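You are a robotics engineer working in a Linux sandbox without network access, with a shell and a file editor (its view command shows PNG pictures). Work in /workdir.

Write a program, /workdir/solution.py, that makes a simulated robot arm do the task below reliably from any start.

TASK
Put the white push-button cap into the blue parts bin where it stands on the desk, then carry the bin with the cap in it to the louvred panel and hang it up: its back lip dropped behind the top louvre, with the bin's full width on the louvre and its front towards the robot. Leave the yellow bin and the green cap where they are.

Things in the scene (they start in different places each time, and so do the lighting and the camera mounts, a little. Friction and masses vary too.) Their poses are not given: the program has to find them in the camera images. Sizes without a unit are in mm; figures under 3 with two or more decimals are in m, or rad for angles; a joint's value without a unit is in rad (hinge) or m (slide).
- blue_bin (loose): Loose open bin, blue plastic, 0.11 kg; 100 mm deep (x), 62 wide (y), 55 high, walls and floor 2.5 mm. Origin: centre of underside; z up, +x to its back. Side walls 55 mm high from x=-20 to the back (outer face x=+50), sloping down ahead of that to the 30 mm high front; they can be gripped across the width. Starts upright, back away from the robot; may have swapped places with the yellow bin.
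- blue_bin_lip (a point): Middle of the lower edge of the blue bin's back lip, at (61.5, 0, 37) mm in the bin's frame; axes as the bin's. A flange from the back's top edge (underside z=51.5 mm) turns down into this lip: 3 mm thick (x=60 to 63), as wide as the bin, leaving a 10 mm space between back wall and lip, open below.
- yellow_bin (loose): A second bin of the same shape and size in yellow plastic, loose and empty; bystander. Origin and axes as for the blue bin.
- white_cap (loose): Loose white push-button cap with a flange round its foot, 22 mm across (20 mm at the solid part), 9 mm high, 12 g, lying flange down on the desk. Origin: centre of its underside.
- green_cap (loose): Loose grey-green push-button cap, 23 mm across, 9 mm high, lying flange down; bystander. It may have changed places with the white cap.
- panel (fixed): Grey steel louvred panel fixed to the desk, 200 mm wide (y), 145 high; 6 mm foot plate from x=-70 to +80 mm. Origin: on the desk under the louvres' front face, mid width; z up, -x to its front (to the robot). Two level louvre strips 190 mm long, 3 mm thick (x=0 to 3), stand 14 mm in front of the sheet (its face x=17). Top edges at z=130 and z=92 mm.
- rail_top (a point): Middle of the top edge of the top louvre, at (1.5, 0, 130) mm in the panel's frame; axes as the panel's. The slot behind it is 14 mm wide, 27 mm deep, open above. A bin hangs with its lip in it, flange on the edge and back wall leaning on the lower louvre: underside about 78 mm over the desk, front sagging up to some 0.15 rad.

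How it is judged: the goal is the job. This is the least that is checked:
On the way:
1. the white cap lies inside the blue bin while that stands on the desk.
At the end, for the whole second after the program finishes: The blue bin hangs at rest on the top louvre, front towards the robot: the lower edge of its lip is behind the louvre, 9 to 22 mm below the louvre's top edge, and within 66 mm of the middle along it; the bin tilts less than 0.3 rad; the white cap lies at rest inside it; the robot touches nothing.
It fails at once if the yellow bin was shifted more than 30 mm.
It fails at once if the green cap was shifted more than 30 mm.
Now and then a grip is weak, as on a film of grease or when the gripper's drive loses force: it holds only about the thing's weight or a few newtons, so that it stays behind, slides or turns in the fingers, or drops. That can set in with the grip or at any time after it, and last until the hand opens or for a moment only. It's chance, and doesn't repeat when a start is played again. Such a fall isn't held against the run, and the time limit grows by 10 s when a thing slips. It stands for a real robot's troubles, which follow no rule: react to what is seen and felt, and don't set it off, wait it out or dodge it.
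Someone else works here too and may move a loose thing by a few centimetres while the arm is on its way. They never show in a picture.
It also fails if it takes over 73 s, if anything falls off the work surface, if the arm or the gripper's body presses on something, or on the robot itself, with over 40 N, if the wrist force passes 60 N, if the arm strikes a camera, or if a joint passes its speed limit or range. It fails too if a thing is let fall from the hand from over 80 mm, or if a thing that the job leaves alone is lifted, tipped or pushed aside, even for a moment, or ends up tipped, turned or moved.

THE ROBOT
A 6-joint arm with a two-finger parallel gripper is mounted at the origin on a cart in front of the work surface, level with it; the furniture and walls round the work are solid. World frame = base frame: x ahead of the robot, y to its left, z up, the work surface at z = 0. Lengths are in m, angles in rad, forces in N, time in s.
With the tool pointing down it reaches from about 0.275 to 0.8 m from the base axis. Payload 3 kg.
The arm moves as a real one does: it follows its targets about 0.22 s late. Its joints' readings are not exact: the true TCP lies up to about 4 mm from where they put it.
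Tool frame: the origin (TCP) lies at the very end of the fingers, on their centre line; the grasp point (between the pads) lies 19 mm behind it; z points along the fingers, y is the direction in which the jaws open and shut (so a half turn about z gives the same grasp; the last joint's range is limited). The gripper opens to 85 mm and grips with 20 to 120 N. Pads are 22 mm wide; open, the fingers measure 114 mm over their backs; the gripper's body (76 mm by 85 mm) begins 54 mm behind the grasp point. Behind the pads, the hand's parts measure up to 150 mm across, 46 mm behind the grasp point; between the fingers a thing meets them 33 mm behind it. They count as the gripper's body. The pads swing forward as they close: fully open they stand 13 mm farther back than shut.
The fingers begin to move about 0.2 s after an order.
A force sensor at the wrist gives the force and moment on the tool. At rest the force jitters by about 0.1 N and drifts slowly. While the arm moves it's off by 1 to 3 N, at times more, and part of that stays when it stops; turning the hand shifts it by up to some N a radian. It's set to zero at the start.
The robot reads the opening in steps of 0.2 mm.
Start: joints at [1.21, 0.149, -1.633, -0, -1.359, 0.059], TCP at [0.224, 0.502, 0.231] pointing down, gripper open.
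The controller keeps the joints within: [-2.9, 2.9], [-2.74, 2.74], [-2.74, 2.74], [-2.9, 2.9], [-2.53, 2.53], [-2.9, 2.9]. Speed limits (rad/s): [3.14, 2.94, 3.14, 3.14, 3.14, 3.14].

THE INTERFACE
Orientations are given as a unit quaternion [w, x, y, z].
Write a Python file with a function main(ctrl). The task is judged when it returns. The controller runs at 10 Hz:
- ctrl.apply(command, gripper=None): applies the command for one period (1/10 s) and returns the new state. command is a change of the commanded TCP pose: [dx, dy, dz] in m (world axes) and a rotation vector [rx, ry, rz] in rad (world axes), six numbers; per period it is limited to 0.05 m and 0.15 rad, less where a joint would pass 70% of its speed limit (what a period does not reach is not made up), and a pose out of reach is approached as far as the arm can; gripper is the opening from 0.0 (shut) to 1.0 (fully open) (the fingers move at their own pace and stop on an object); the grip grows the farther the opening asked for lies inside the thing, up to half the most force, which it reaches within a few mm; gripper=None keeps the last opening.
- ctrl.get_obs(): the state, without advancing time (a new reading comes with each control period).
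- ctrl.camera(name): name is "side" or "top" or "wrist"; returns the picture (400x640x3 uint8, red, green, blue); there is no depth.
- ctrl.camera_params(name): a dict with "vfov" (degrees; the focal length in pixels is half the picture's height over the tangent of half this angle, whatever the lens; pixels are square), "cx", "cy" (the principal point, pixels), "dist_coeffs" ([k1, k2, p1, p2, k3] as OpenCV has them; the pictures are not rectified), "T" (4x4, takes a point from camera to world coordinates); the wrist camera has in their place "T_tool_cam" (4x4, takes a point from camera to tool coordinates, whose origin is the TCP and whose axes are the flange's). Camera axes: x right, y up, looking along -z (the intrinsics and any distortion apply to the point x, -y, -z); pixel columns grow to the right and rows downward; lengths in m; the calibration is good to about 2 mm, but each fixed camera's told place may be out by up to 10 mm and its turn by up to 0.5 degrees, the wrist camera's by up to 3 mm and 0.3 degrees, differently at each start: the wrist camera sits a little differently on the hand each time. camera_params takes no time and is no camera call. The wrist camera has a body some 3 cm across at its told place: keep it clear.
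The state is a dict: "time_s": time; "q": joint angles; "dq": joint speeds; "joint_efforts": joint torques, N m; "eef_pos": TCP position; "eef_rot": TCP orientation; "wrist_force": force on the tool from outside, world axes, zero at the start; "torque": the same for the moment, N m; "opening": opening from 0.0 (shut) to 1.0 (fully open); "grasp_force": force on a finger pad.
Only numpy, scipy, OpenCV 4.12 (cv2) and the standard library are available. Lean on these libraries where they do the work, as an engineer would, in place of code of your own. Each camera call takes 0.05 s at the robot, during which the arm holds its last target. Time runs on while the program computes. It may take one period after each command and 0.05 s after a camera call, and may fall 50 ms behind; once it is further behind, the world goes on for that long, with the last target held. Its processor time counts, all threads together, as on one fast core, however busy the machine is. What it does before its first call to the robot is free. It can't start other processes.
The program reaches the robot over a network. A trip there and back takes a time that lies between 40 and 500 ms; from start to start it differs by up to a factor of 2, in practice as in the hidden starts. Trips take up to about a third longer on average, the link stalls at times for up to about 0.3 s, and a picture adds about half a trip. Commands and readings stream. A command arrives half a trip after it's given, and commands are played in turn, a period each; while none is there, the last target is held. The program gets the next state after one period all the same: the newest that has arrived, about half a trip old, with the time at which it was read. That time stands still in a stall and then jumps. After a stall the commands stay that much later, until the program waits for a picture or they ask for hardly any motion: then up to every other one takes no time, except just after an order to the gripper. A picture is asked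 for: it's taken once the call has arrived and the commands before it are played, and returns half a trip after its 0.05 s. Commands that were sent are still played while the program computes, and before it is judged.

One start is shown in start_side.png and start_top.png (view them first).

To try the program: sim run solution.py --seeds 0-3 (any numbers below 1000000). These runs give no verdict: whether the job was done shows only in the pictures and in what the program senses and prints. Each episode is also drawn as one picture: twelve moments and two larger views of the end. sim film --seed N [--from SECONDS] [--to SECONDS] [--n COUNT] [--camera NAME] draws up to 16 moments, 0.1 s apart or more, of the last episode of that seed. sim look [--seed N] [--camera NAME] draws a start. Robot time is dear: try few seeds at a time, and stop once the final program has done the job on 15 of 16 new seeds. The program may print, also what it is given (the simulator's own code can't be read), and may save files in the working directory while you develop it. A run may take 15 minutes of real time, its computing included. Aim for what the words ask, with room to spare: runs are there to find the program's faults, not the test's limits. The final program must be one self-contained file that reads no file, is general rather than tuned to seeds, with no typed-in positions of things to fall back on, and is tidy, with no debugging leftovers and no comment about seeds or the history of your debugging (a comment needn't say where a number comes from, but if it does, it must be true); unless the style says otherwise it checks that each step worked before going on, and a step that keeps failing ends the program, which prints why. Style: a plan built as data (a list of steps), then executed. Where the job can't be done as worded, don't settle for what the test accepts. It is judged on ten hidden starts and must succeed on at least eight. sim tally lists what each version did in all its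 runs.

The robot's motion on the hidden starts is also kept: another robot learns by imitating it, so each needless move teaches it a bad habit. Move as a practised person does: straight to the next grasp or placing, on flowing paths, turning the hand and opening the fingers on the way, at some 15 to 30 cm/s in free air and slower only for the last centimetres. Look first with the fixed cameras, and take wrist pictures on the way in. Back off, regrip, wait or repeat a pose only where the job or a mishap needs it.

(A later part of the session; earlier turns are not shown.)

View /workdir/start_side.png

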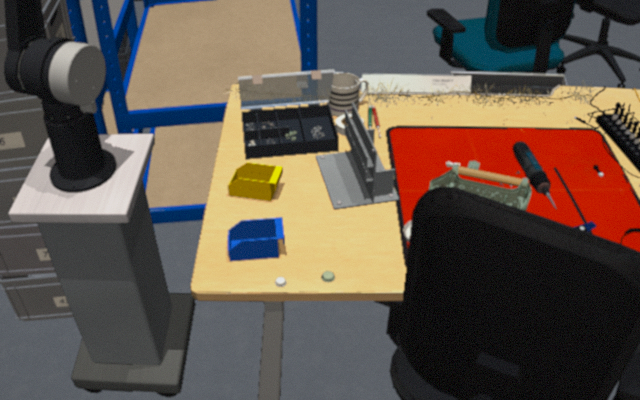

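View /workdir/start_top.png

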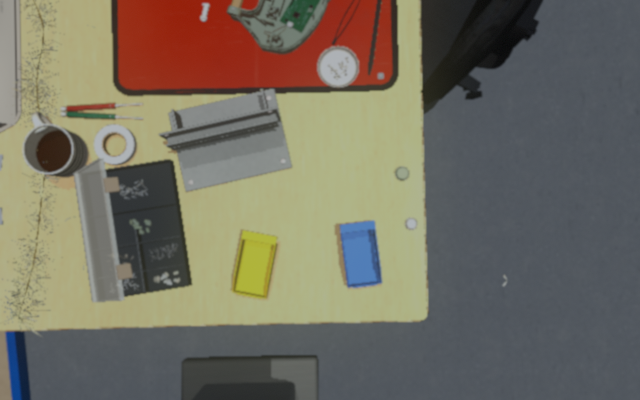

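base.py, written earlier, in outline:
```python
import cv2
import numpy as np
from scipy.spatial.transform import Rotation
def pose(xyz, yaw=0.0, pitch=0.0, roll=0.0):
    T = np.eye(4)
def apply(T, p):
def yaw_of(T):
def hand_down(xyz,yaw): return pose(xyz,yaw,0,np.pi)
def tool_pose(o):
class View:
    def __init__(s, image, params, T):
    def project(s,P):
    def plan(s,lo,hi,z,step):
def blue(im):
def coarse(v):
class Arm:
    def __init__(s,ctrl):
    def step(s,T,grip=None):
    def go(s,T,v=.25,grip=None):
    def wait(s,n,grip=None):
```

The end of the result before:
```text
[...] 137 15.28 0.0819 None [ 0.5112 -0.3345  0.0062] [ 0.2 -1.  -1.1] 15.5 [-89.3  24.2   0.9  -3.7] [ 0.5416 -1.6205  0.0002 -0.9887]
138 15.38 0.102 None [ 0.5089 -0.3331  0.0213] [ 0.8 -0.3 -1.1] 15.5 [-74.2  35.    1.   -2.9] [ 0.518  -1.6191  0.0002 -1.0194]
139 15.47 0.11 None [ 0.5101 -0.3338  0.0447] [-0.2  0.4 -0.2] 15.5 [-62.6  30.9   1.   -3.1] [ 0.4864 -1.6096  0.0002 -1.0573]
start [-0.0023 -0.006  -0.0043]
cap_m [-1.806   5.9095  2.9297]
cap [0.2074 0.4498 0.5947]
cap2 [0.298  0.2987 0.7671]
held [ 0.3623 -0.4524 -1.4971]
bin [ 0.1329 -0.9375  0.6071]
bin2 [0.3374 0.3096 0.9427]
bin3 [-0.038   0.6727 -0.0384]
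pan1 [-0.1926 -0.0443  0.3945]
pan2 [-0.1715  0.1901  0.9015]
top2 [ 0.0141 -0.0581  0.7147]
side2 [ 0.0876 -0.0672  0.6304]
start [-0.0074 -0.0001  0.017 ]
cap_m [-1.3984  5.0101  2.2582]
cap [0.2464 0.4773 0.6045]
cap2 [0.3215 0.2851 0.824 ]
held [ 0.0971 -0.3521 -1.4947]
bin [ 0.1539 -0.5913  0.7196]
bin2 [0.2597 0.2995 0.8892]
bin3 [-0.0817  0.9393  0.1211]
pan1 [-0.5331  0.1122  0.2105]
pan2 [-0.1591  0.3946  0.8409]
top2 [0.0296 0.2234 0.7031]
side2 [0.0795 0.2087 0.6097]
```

```bash
cd /workdir; cat > vis.py <<'E'
from base import *
from scipy.optimize import least_squares
from scipy.ndimage import map_coordinates
import itertools
def box(x,y,z): return np.array(list(itertools.product(x,y,z)))/1000
def prism(xz,y): return np.array([(x,v,z) for x,z in xz for v in y])/1000
BIN=[prism([(-50,0),(-50,30),(-20,55),(50,55),(50,0)],(-31,31)),box((50,63),(-31,31),(51.5,55)),box((60,63),(-31,31),(37,55))]
PANEL=[box((-70,80),(-100,100),(0,6)),box((17,20),(-100,100),(0,145)),box((0,3),(-95,95),(100,130)),box((0,17),(-95,95),(100,103)),box((0,3),(-95,95),(62,92)),box((0,17),(-95,95),(62,65))]
def draw(im,v,model,T,s=1,col=(0,0,255)):
    for p in model:
        uv=v.project(apply(T,p)).astype('f4'); h=cv2.convexHull(uv)
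        cv2.polylines(im,[np.round(((h+.5)*s-.5)*16).astype('i4')],True,col,1,cv2.LINE_AA,4)
def outline(v,model,T,spacing=5):
    mask=np.zeros(v.image.shape[:2],'u1'); pts=[];nrm=[]
    for p in model:
        uv=v.project(apply(T,p)).astype('f4'); h=cv2.convexHull(uv,returnPoints=False)[:,0]
        cv2.fillConvexPoly(mask,np.round(uv[h]*16).astype('i4'),1,shift=4)
        for i,j in zip(h,np.roll(h,-1)):
            d=uv[j]-uv[i]; L=np.linalg.norm(d); n=min(int(L/spacing),60)
            if n:
                u=(np.arange(n)[:,None]+.5)/n; pts.append(p[i]+u*(p[j]-p[i])); nrm.append(np.tile([d[1]/L,-d[0]/L],(n,1)))
    pts,nrm=np.vstack(pts),np.vstack(nrm); uv=v.project(apply(T,pts))
    free=map_coordinates(mask,(uv+2.5*nrm).T[::-1],order=0,cval=1)==0
    return pts[free],uv[free],nrm[free],mask
def fit(v,model,T,feature,hidden,sigma,reaches,least=12,dbg=None):
    sigma=np.array(sigma); x=np.zeros(6)
    def moved(x): return T@pose(x[:3]*sigma[:3],*(x[3:]*sigma[3:]))
    for reach in reaches:
        pts,uv,nrm,_=outline(v,model,moved(x))
        s=np.arange(-reach-1,reach+1.1,.5); at=(uv[:,None]+s[:,None]*nrm[:,None]).astype('f4')
        prof=cv2.remap(feature,at,None,cv2.INTER_LINEAR,borderMode=cv2.BORDER_REPLICATE)
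        hid=cv2.remap(hidden,at,None,cv2.INTER_NEAREST,borderValue=1)
        g=(prof[:,:-4]-prof[:,4:]); hid=cv2.dilate(hid,np.ones((1,9),'u1'))[:,2:-2]>0; s=s[2:-2]
        g[hid]=0
        k=np.argmax(np.minimum(g,4*least)*(1-.5*(s/reach)**2)+.05*g,1); top=g[np.arange(len(k)),k]
        w=np.clip(g-.5*top[:,None],0,None)*(abs(s-s[k,None])<=2)
        ok=top>least
        if ok.sum()<12: return T,0
        off=(w@s)[ok]/w.sum(1)[ok]; P=pts[ok]; n=nrm[ok]; tg=((uv[ok]*n).sum(1)+off)
        def res(x): return np.r_[(v.project(apply(moved(x),P))*n).sum(1)-tg,x]
        # robust
        def f(x):
            r=res(x); c=max(.6,reach/5); r[:-6]=np.sign(r[:-6])*c*np.sqrt(np.log1p((r[:-6]/c)**2)); return r
        x=least_squares(f,x,max_nfev=8,ftol=1e-3,diff_step=None).x
    r=res(x)[:-6]; seen=~hid[:,len(s)//2]
    if dbg is not None: dbg.append((uv[ok]+off[:,None]*n,r))
    return moved(x),(abs(r)<1.2).sum()/max(seen.sum(),1)
def wview(p,T=None):
    return View(p['im'],p['p'],p['p']['T'] if 'T' in p['p'] else (tool_pose(p['obs']) if T is None else T)@p['p']['T_tool_cam'])
def feats(v):
    im=v.image.astype('f4'); br=im[...,2]-im[...,0]
    dark=(cv2.blur(v.image,(3,3)).max(-1)<45).astype('u1')
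    return br,dark
E
cat > t2.py <<'E'
from vis import *
import pickle,glob,time
np.set_printoptions(precision=1,suppress=True,linewidth=200)
def show(T): return np.r_[T[:3,3]*1000,Rotation.from_matrix(T[:3,:3]).as_euler('ZYX',degrees=True)]
out=[]
for f in sorted(glob.glob('d/c1_*.pkl')):
    log,pics,o=pickle.load(open(f,'rb'))
    for p in pics[:-2]:
        v=wview(p); br,dark=feats(v); t=time.time()
        if p['tag'] in('start','pan1','pan2'):
            T,q=fit(v,PANEL,o['panel'],-np.maximum(-br,0),dark,[.02,.02,.0002 if p['tag']=='start' else .003,.1,.002,.002],(6,3,2) if p['tag']=='start' else (24,12,6,3)); print('P',p['tag'],show(T),round(q,2),round(time.time()-t,3))
            if p['tag']!='start':
                im=cv2.resize(p['im'][:230,100:580,::-1],None,fx=2,fy=2,interpolation=cv2.INTER_CUBIC); v.c=v.c-[100,0]; draw(im,v,PANEL,T,2); out.append(im)
        if p['tag'][:3]!='pan':
            T,q=fit(v,BIN,o['blue'],br,dark,[.02,.02,.0002 if p['tag']=='start' else .003,.1,.002,.002],(6,3,2) if p['tag']=='start' else (24,12,6,3)); print('B',p['tag'],show(T),round(q,2),round(time.time()-t,3))
cv2.imwrite('z.png',np.vstack([np.hstack(out[i:i+2]) for i in (0,2,4)]))
E
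python3 t2.py
```

View /workdir/z.png

```text
P start [ 671.7 -117.3   -0.   -12.7    0.    -0. ] 0.92 0.038
B start [ 450.6 -246.6   -0.    13.2    0.    -0. ] 1.0 0.05
B cap_m [ 448.5 -255.9   -3.3   13.9    0.    -0. ] 1.0 0.028
B cap [ 446.5 -247.2    0.4   13.9    0.    -0. ] 1.0 0.02
B cap2 [ 446.6 -246.8    0.5   13.9   -0.     0. ] 1.0 0.022
B held [ 446.9 -246.8    0.8   14.     0.    -0. ] 1.0 0.034
B bin [ 447.  -247.1   -0.4   14.2    0.    -0. ] 0.81 0.028
B bin2 [ 447.2 -247.7   -0.2   14.1    0.    -0. ] 0.88 0.025
B bin3 [ 443.7 -245.8    0.2   13.8    0.     0. ] 0.99 0.025
P pan1 [ 662.7 -113.5    0.   -12.1    0.2    0. ] 0.81 0.062
P pan2 [ 662.7 -114.4   -0.4  -11.9    0.1    0. ] 0.82 0.043
P start [670.4 -86.2  -0.  -11.    0.    0. ] 0.92 0.035
B start [ 447.4 -255.3   -0.    -6.1    0.    -0. ] 0.89 0.072
B cap_m [ 457.3 -265.9   -6.3   -5.     0.     0. ] 1.0 0.042
B cap [ 455.6 -258.9   -3.4   -5.     0.     0. ] 1.0 0.03
B cap2 [ 455.6 -258.7   -3.4   -5.     0.1    0. ] 1.0 0.038
B held [ 455.7 -258.5   -3.    -5.     0.2   -0. ] 0.96 0.037
B bin [ 455.3 -258.2   -3.5   -4.9    0.    -0. ] 0.82 0.026
B bin2 [ 455.7 -259.3   -3.2   -4.9    0.    -0. ] 0.89 0.048
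B bin3 [ 455.4 -257.9   -3.2   -5.1    0.     0. ] 0.99 0.044
P pan1 [676.8 -84.6  -3.7 -10.1   0.2  -0. ] 0.76 0.058
P pan2 [677.  -85.   -3.4 -10.2   0.1   0. ] 0.75 0.05
P start [632.  -91.1  -0.  -11.8   0.   -0. ] 0.98 0.029
B start [421.4 -63.5  -0.   -7.1   0.    0. ] 1.0 0.047
Traceback (most recent call last):
  File "/workdir/t2.py", line 15, in <module>
    T,q=fit(v,BIN,o['blue'],br,dark,[.02,.02,.0002 if p['tag']=='start' else .003,.1,.002,.002],(6,3,2) if p['tag']=='start' else (24,12,6,3)); print('B',p['tag'],show(T),round(q,2),round(time.time()-t,3))
        ~~~^^^^^^^^^^^^^^^^^^^^^^^^^^^^^^^^^^^^^^^^^^^^^^^^^^^^^^^^^^^^^^^^^^^^^^^^^^^^^^^^^^^^^^^^^^^^^^^^^^^^^^^^^^^^^^^^^^^^^^^^^^^^^^^^^^^
  File "/workdir/vis.py", line 31, in fit
    prof=cv2.remap(feature,at,None,cv2.INTER_LINEAR,borderMode=cv2.BORDER_REPLICATE)
cv2.error: OpenCV(4.12.0) /io/opencv/modules/imgproc/src/imgwarp.cpp:1703: error: (-215:Assertion failed) !_map1.empty() in function 'remap'
```

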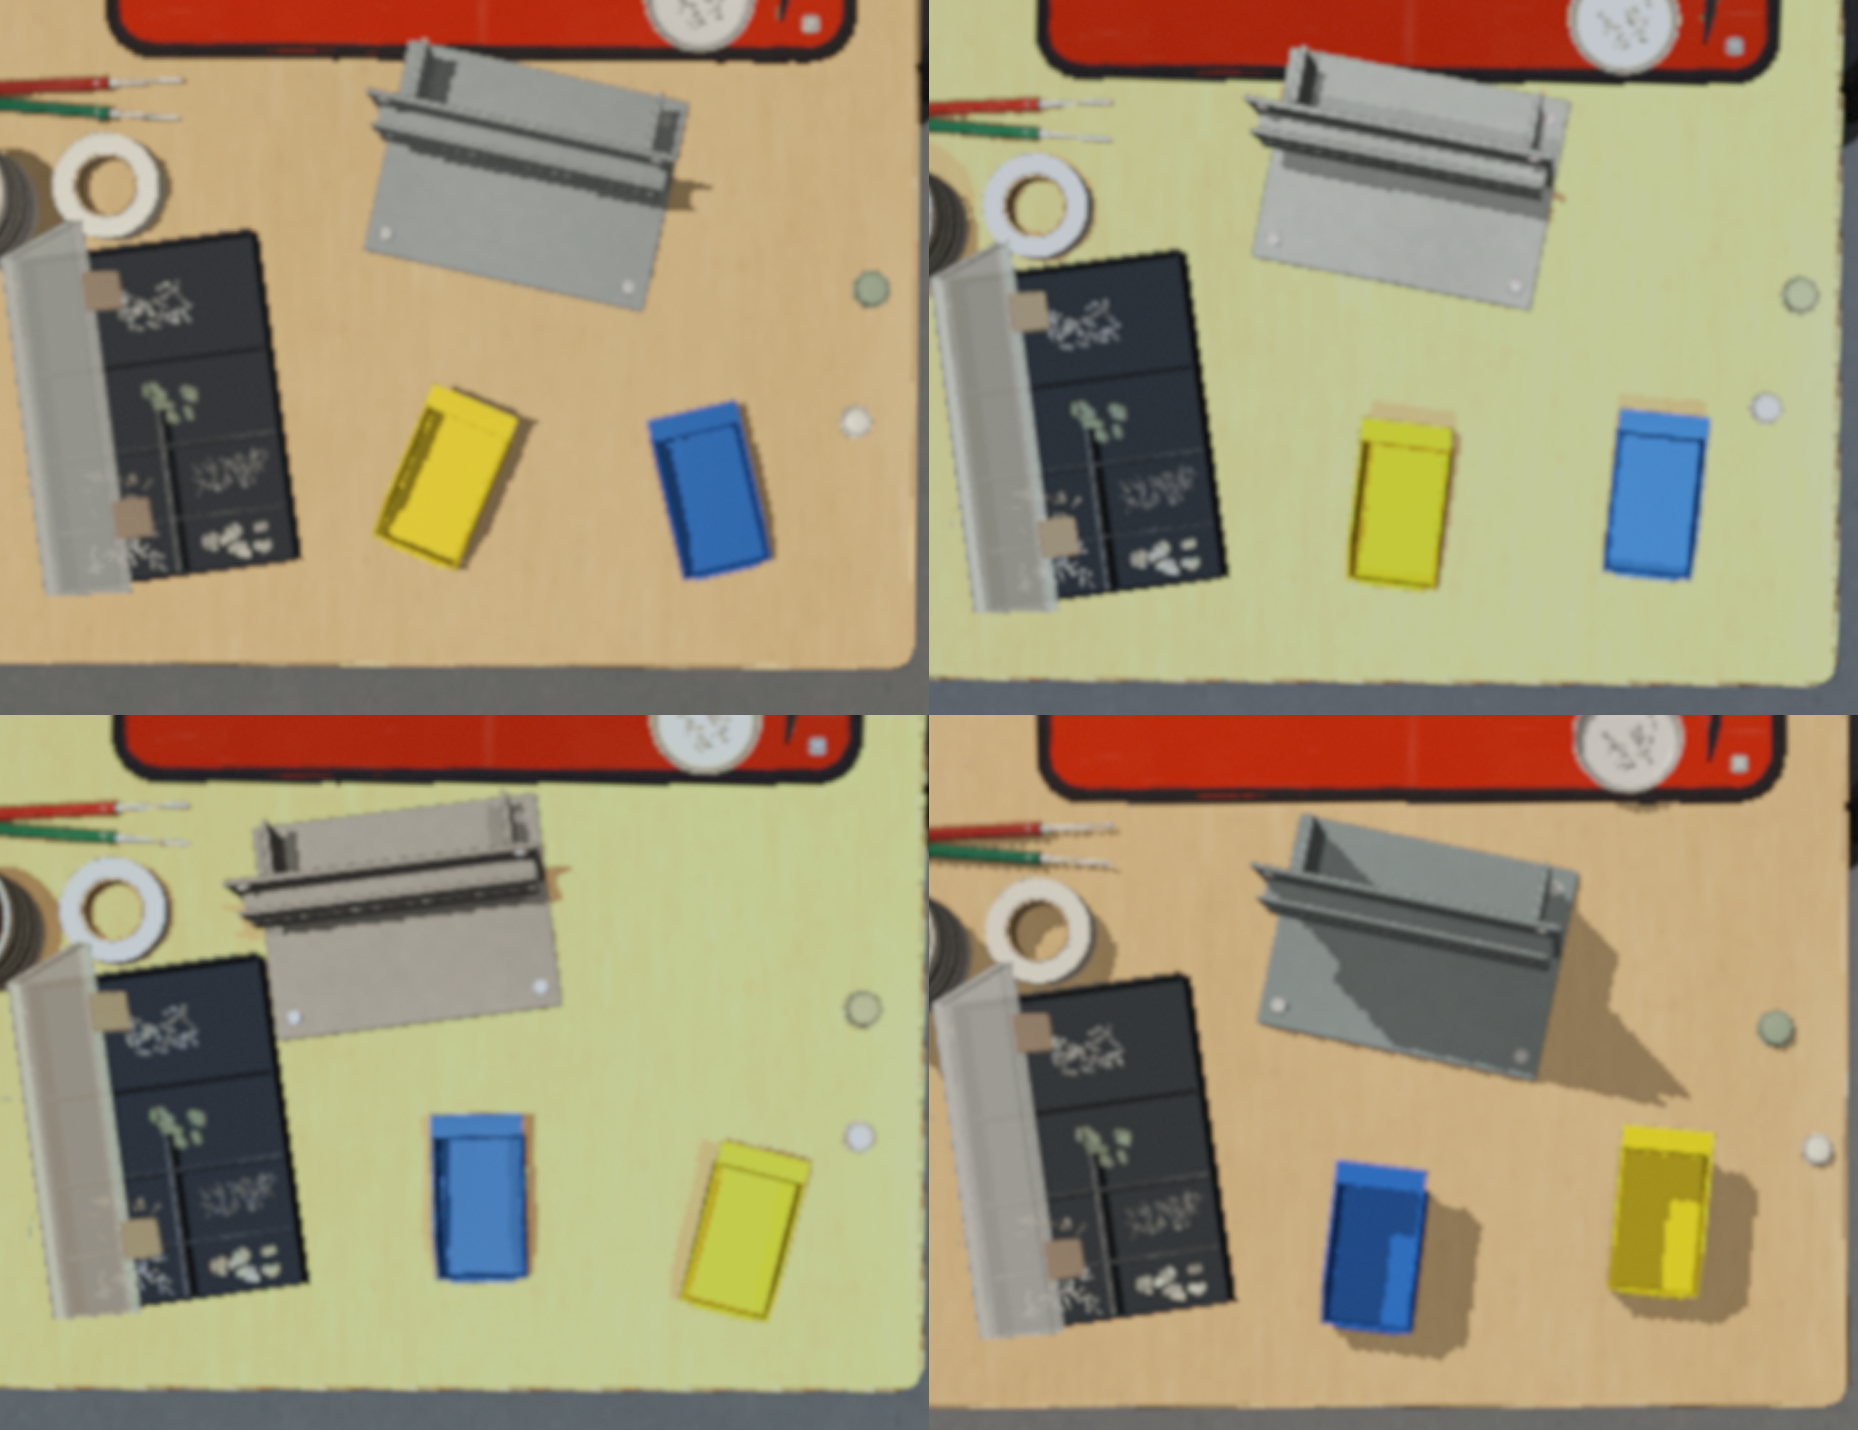

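```bash
cd /workdir; sed -i 's/        s=np.arange(-reach-1/        if len(pts)<12: return T,0\n&/' vis.py; python3 t2.py | tail -11
```

View /workdir/z.png

```text
P start [632.  -91.1  -0.  -11.8   0.   -0. ] 0.98 0.019
B start [421.4 -63.5  -0.   -7.1   0.    0. ] 1.0 0.033
B cap_m [421.2 -65.2   0.   -6.3   0.    0. ] 0 0.002
B cap [421.2 -65.2   0.   -6.3   0.    0. ] 0 0.002
B cap2 [421.2 -65.2   0.   -6.3   0.    0. ] 0 0.002
B held [421.2 -65.2   0.   -6.3   0.    0. ] 0 0.002
B bin [433.8 -64.2  -2.3  -6.6   0.   -0. ] 0.85 0.022
B bin2 [433.9 -65.   -1.9  -6.7   0.   -0. ] 0.86 0.024
B bin3 [430.1 -61.2  -1.6  -6.7   0.   -0. ] 0.91 0.021
P pan1 [641.5 -87.5  -0.4 -11.6   0.2   0. ] 0.91 0.028
P pan2 [640.9 -87.9  -2.2 -11.6   0.2  -0.1] 0.7 0.04
```

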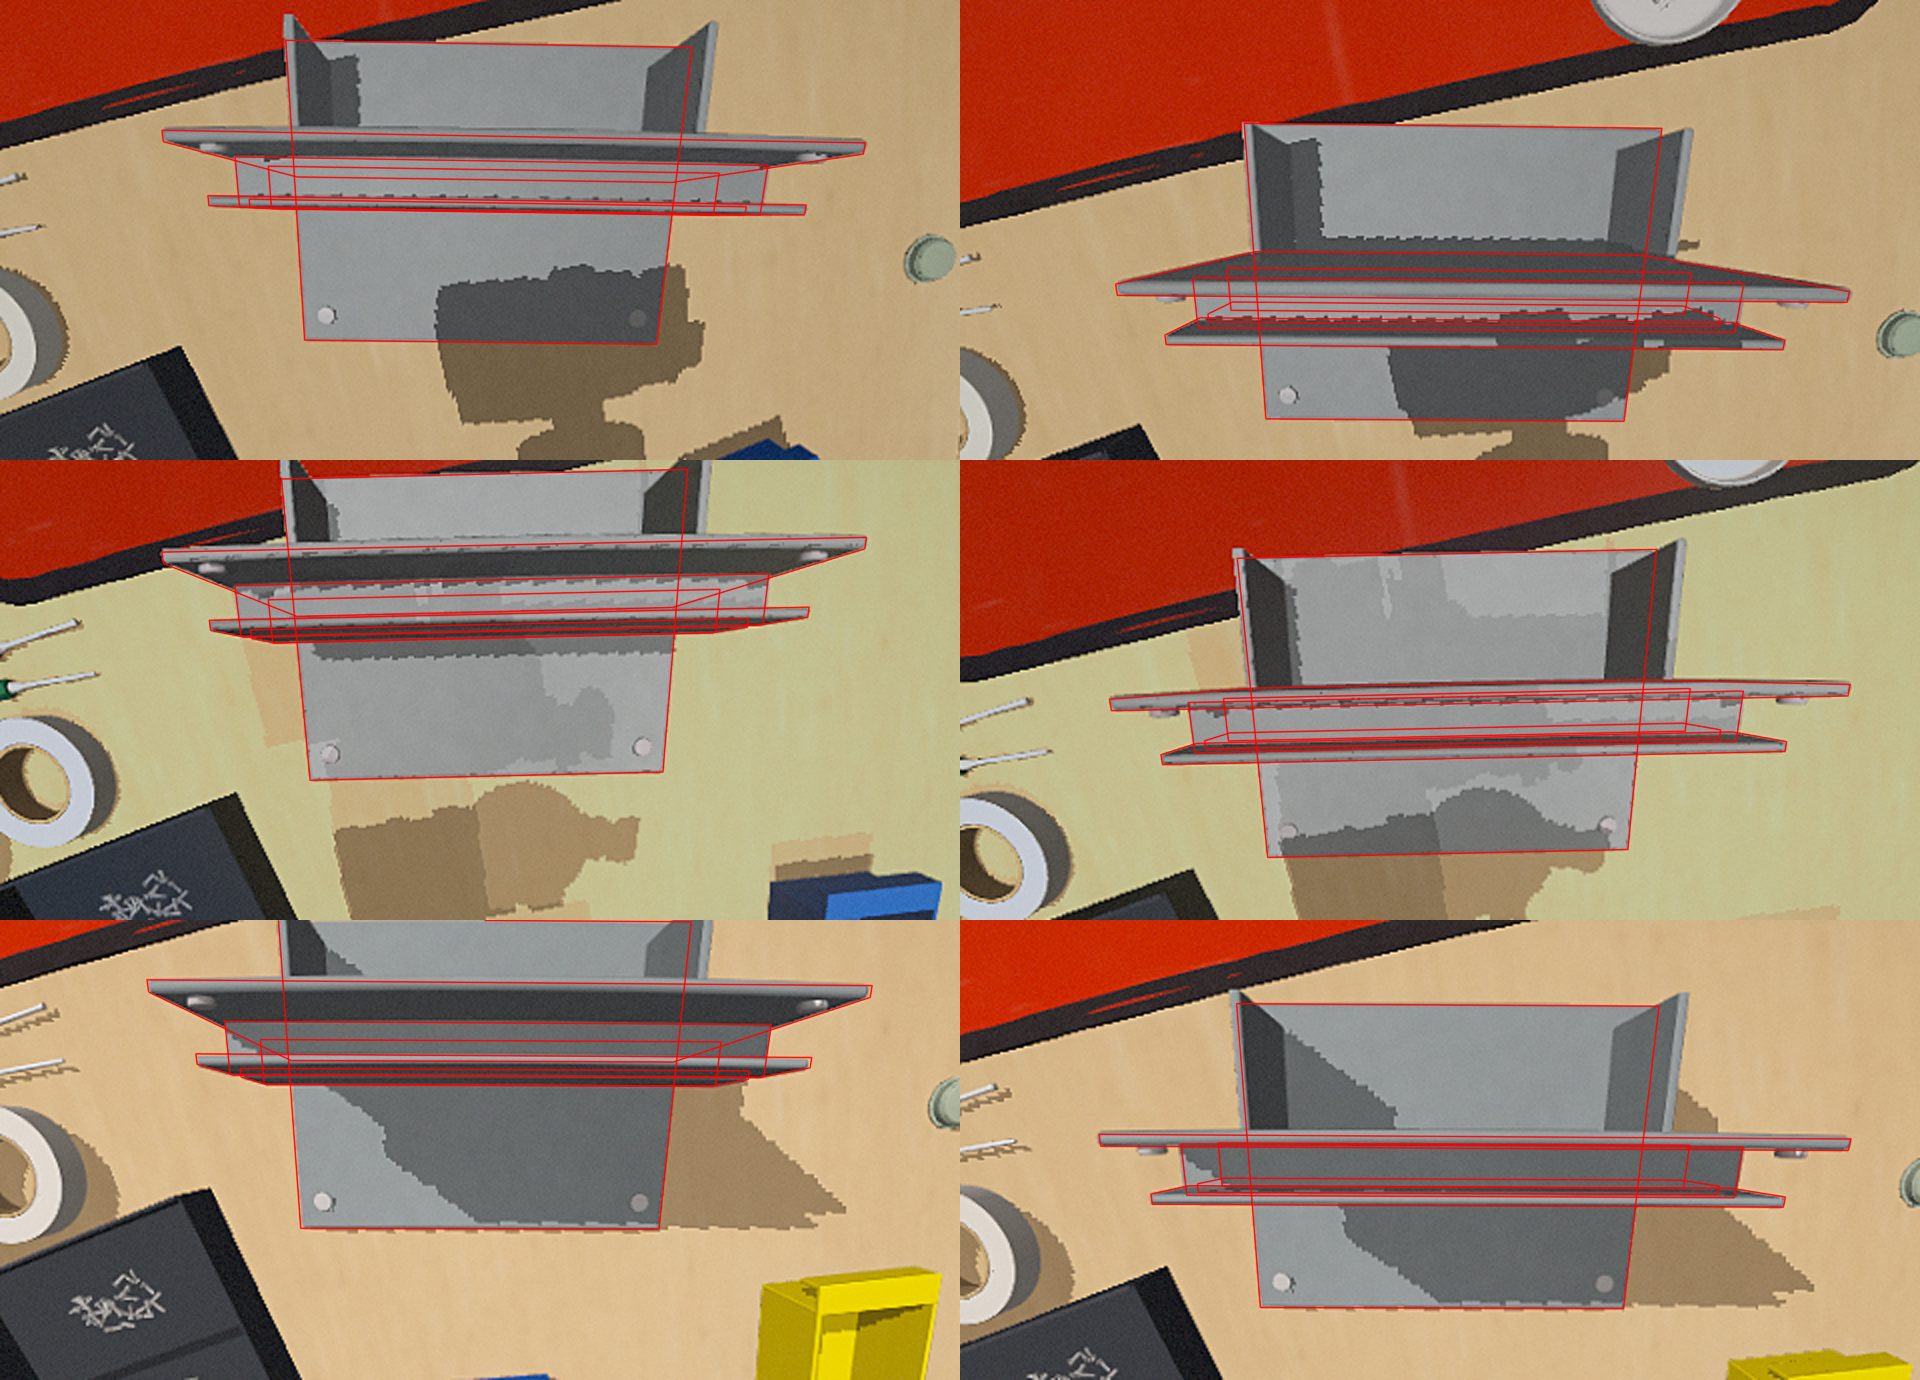

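```bash
cd /workdir; cat > t3.py <<'E'
from vis import *
import pickle,glob,time
np.set_printoptions(precision=2,suppress=True,linewidth=200)
fs=sorted(glob.glob('d/c1_*.pkl'))
log,pics,o=pickle.load(open(fs[0],'rb'))
vs=[wview(p) for p in pics if p['tag'][:3]=='pan']; T=pose([.6627,-.114,0],np.radians(-12),.002)
for uv in ([(717,22),(1693-960,129)],[(285,14),(1243-960,123)]):
    uv=(np.array(uv)+.5)/2-.5+[100,0]
    r=least_squares(lambda x:np.concatenate([v.project(apply(T,x))-u for v,u in zip(vs,uv)]),[.08,0,.06]); print(r.x*1000,r.fun)
for f,uv in zip(fs,[[(349,200),(448,214),(380,200)],[(360,205),(444,226),(400,180)],None]):
    log,pics,o=pickle.load(open(f,'rb'))
    if uv: print([pics[2]['im'][y-2:y+3,x-2:x+3].mean((0,1)) for x,y in uv])
ims=[]
for f in fs:
    log,pics,o=pickle.load(open(f,'rb'))
    for p in pics[2:4]:
        im=wview(p).plan(o['cap']-[.05,.05],o['cap']+[.12,.05],.006,.0004)
        N=im.min(-1)/(im.max(-1)+1); BG=im[...,2]/(im[...,1]+1); GR=im[...,1]/(im[...,0]+1)
        ims.append(np.hstack([im[...,::-1]]+[np.dstack([np.clip((a-.5)*400,0,255)]*3) for a in (N,BG,GR)]))
cv2.imwrite('z.png',np.vstack([i[:250,:1700] for i in ims]))
E
python3 t3.py
```

View /workdir/z.png

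```text
[ 69.39 -81.48  77.22] [ 0.78 -0.1  -0.75  0.09]
[69.07 80.27 78.77] [ 0.55  0.02 -0.52 -0.02]
[array([181.88, 179.08, 171.68]), array([86.84, 94.32, 81.6 ]), array([119.4 , 100.52,  73.8 ])]
[array([157.08, 150.84, 140.88]), array([169.24, 175.88, 152.16]), array([205.28, 182.68, 135.8 ])]
[ WARN:0@0.928] global loadsave.cpp:1063 imwrite_ Unsupported depth image for selected encoder is fallbacked to CV_8U.
```

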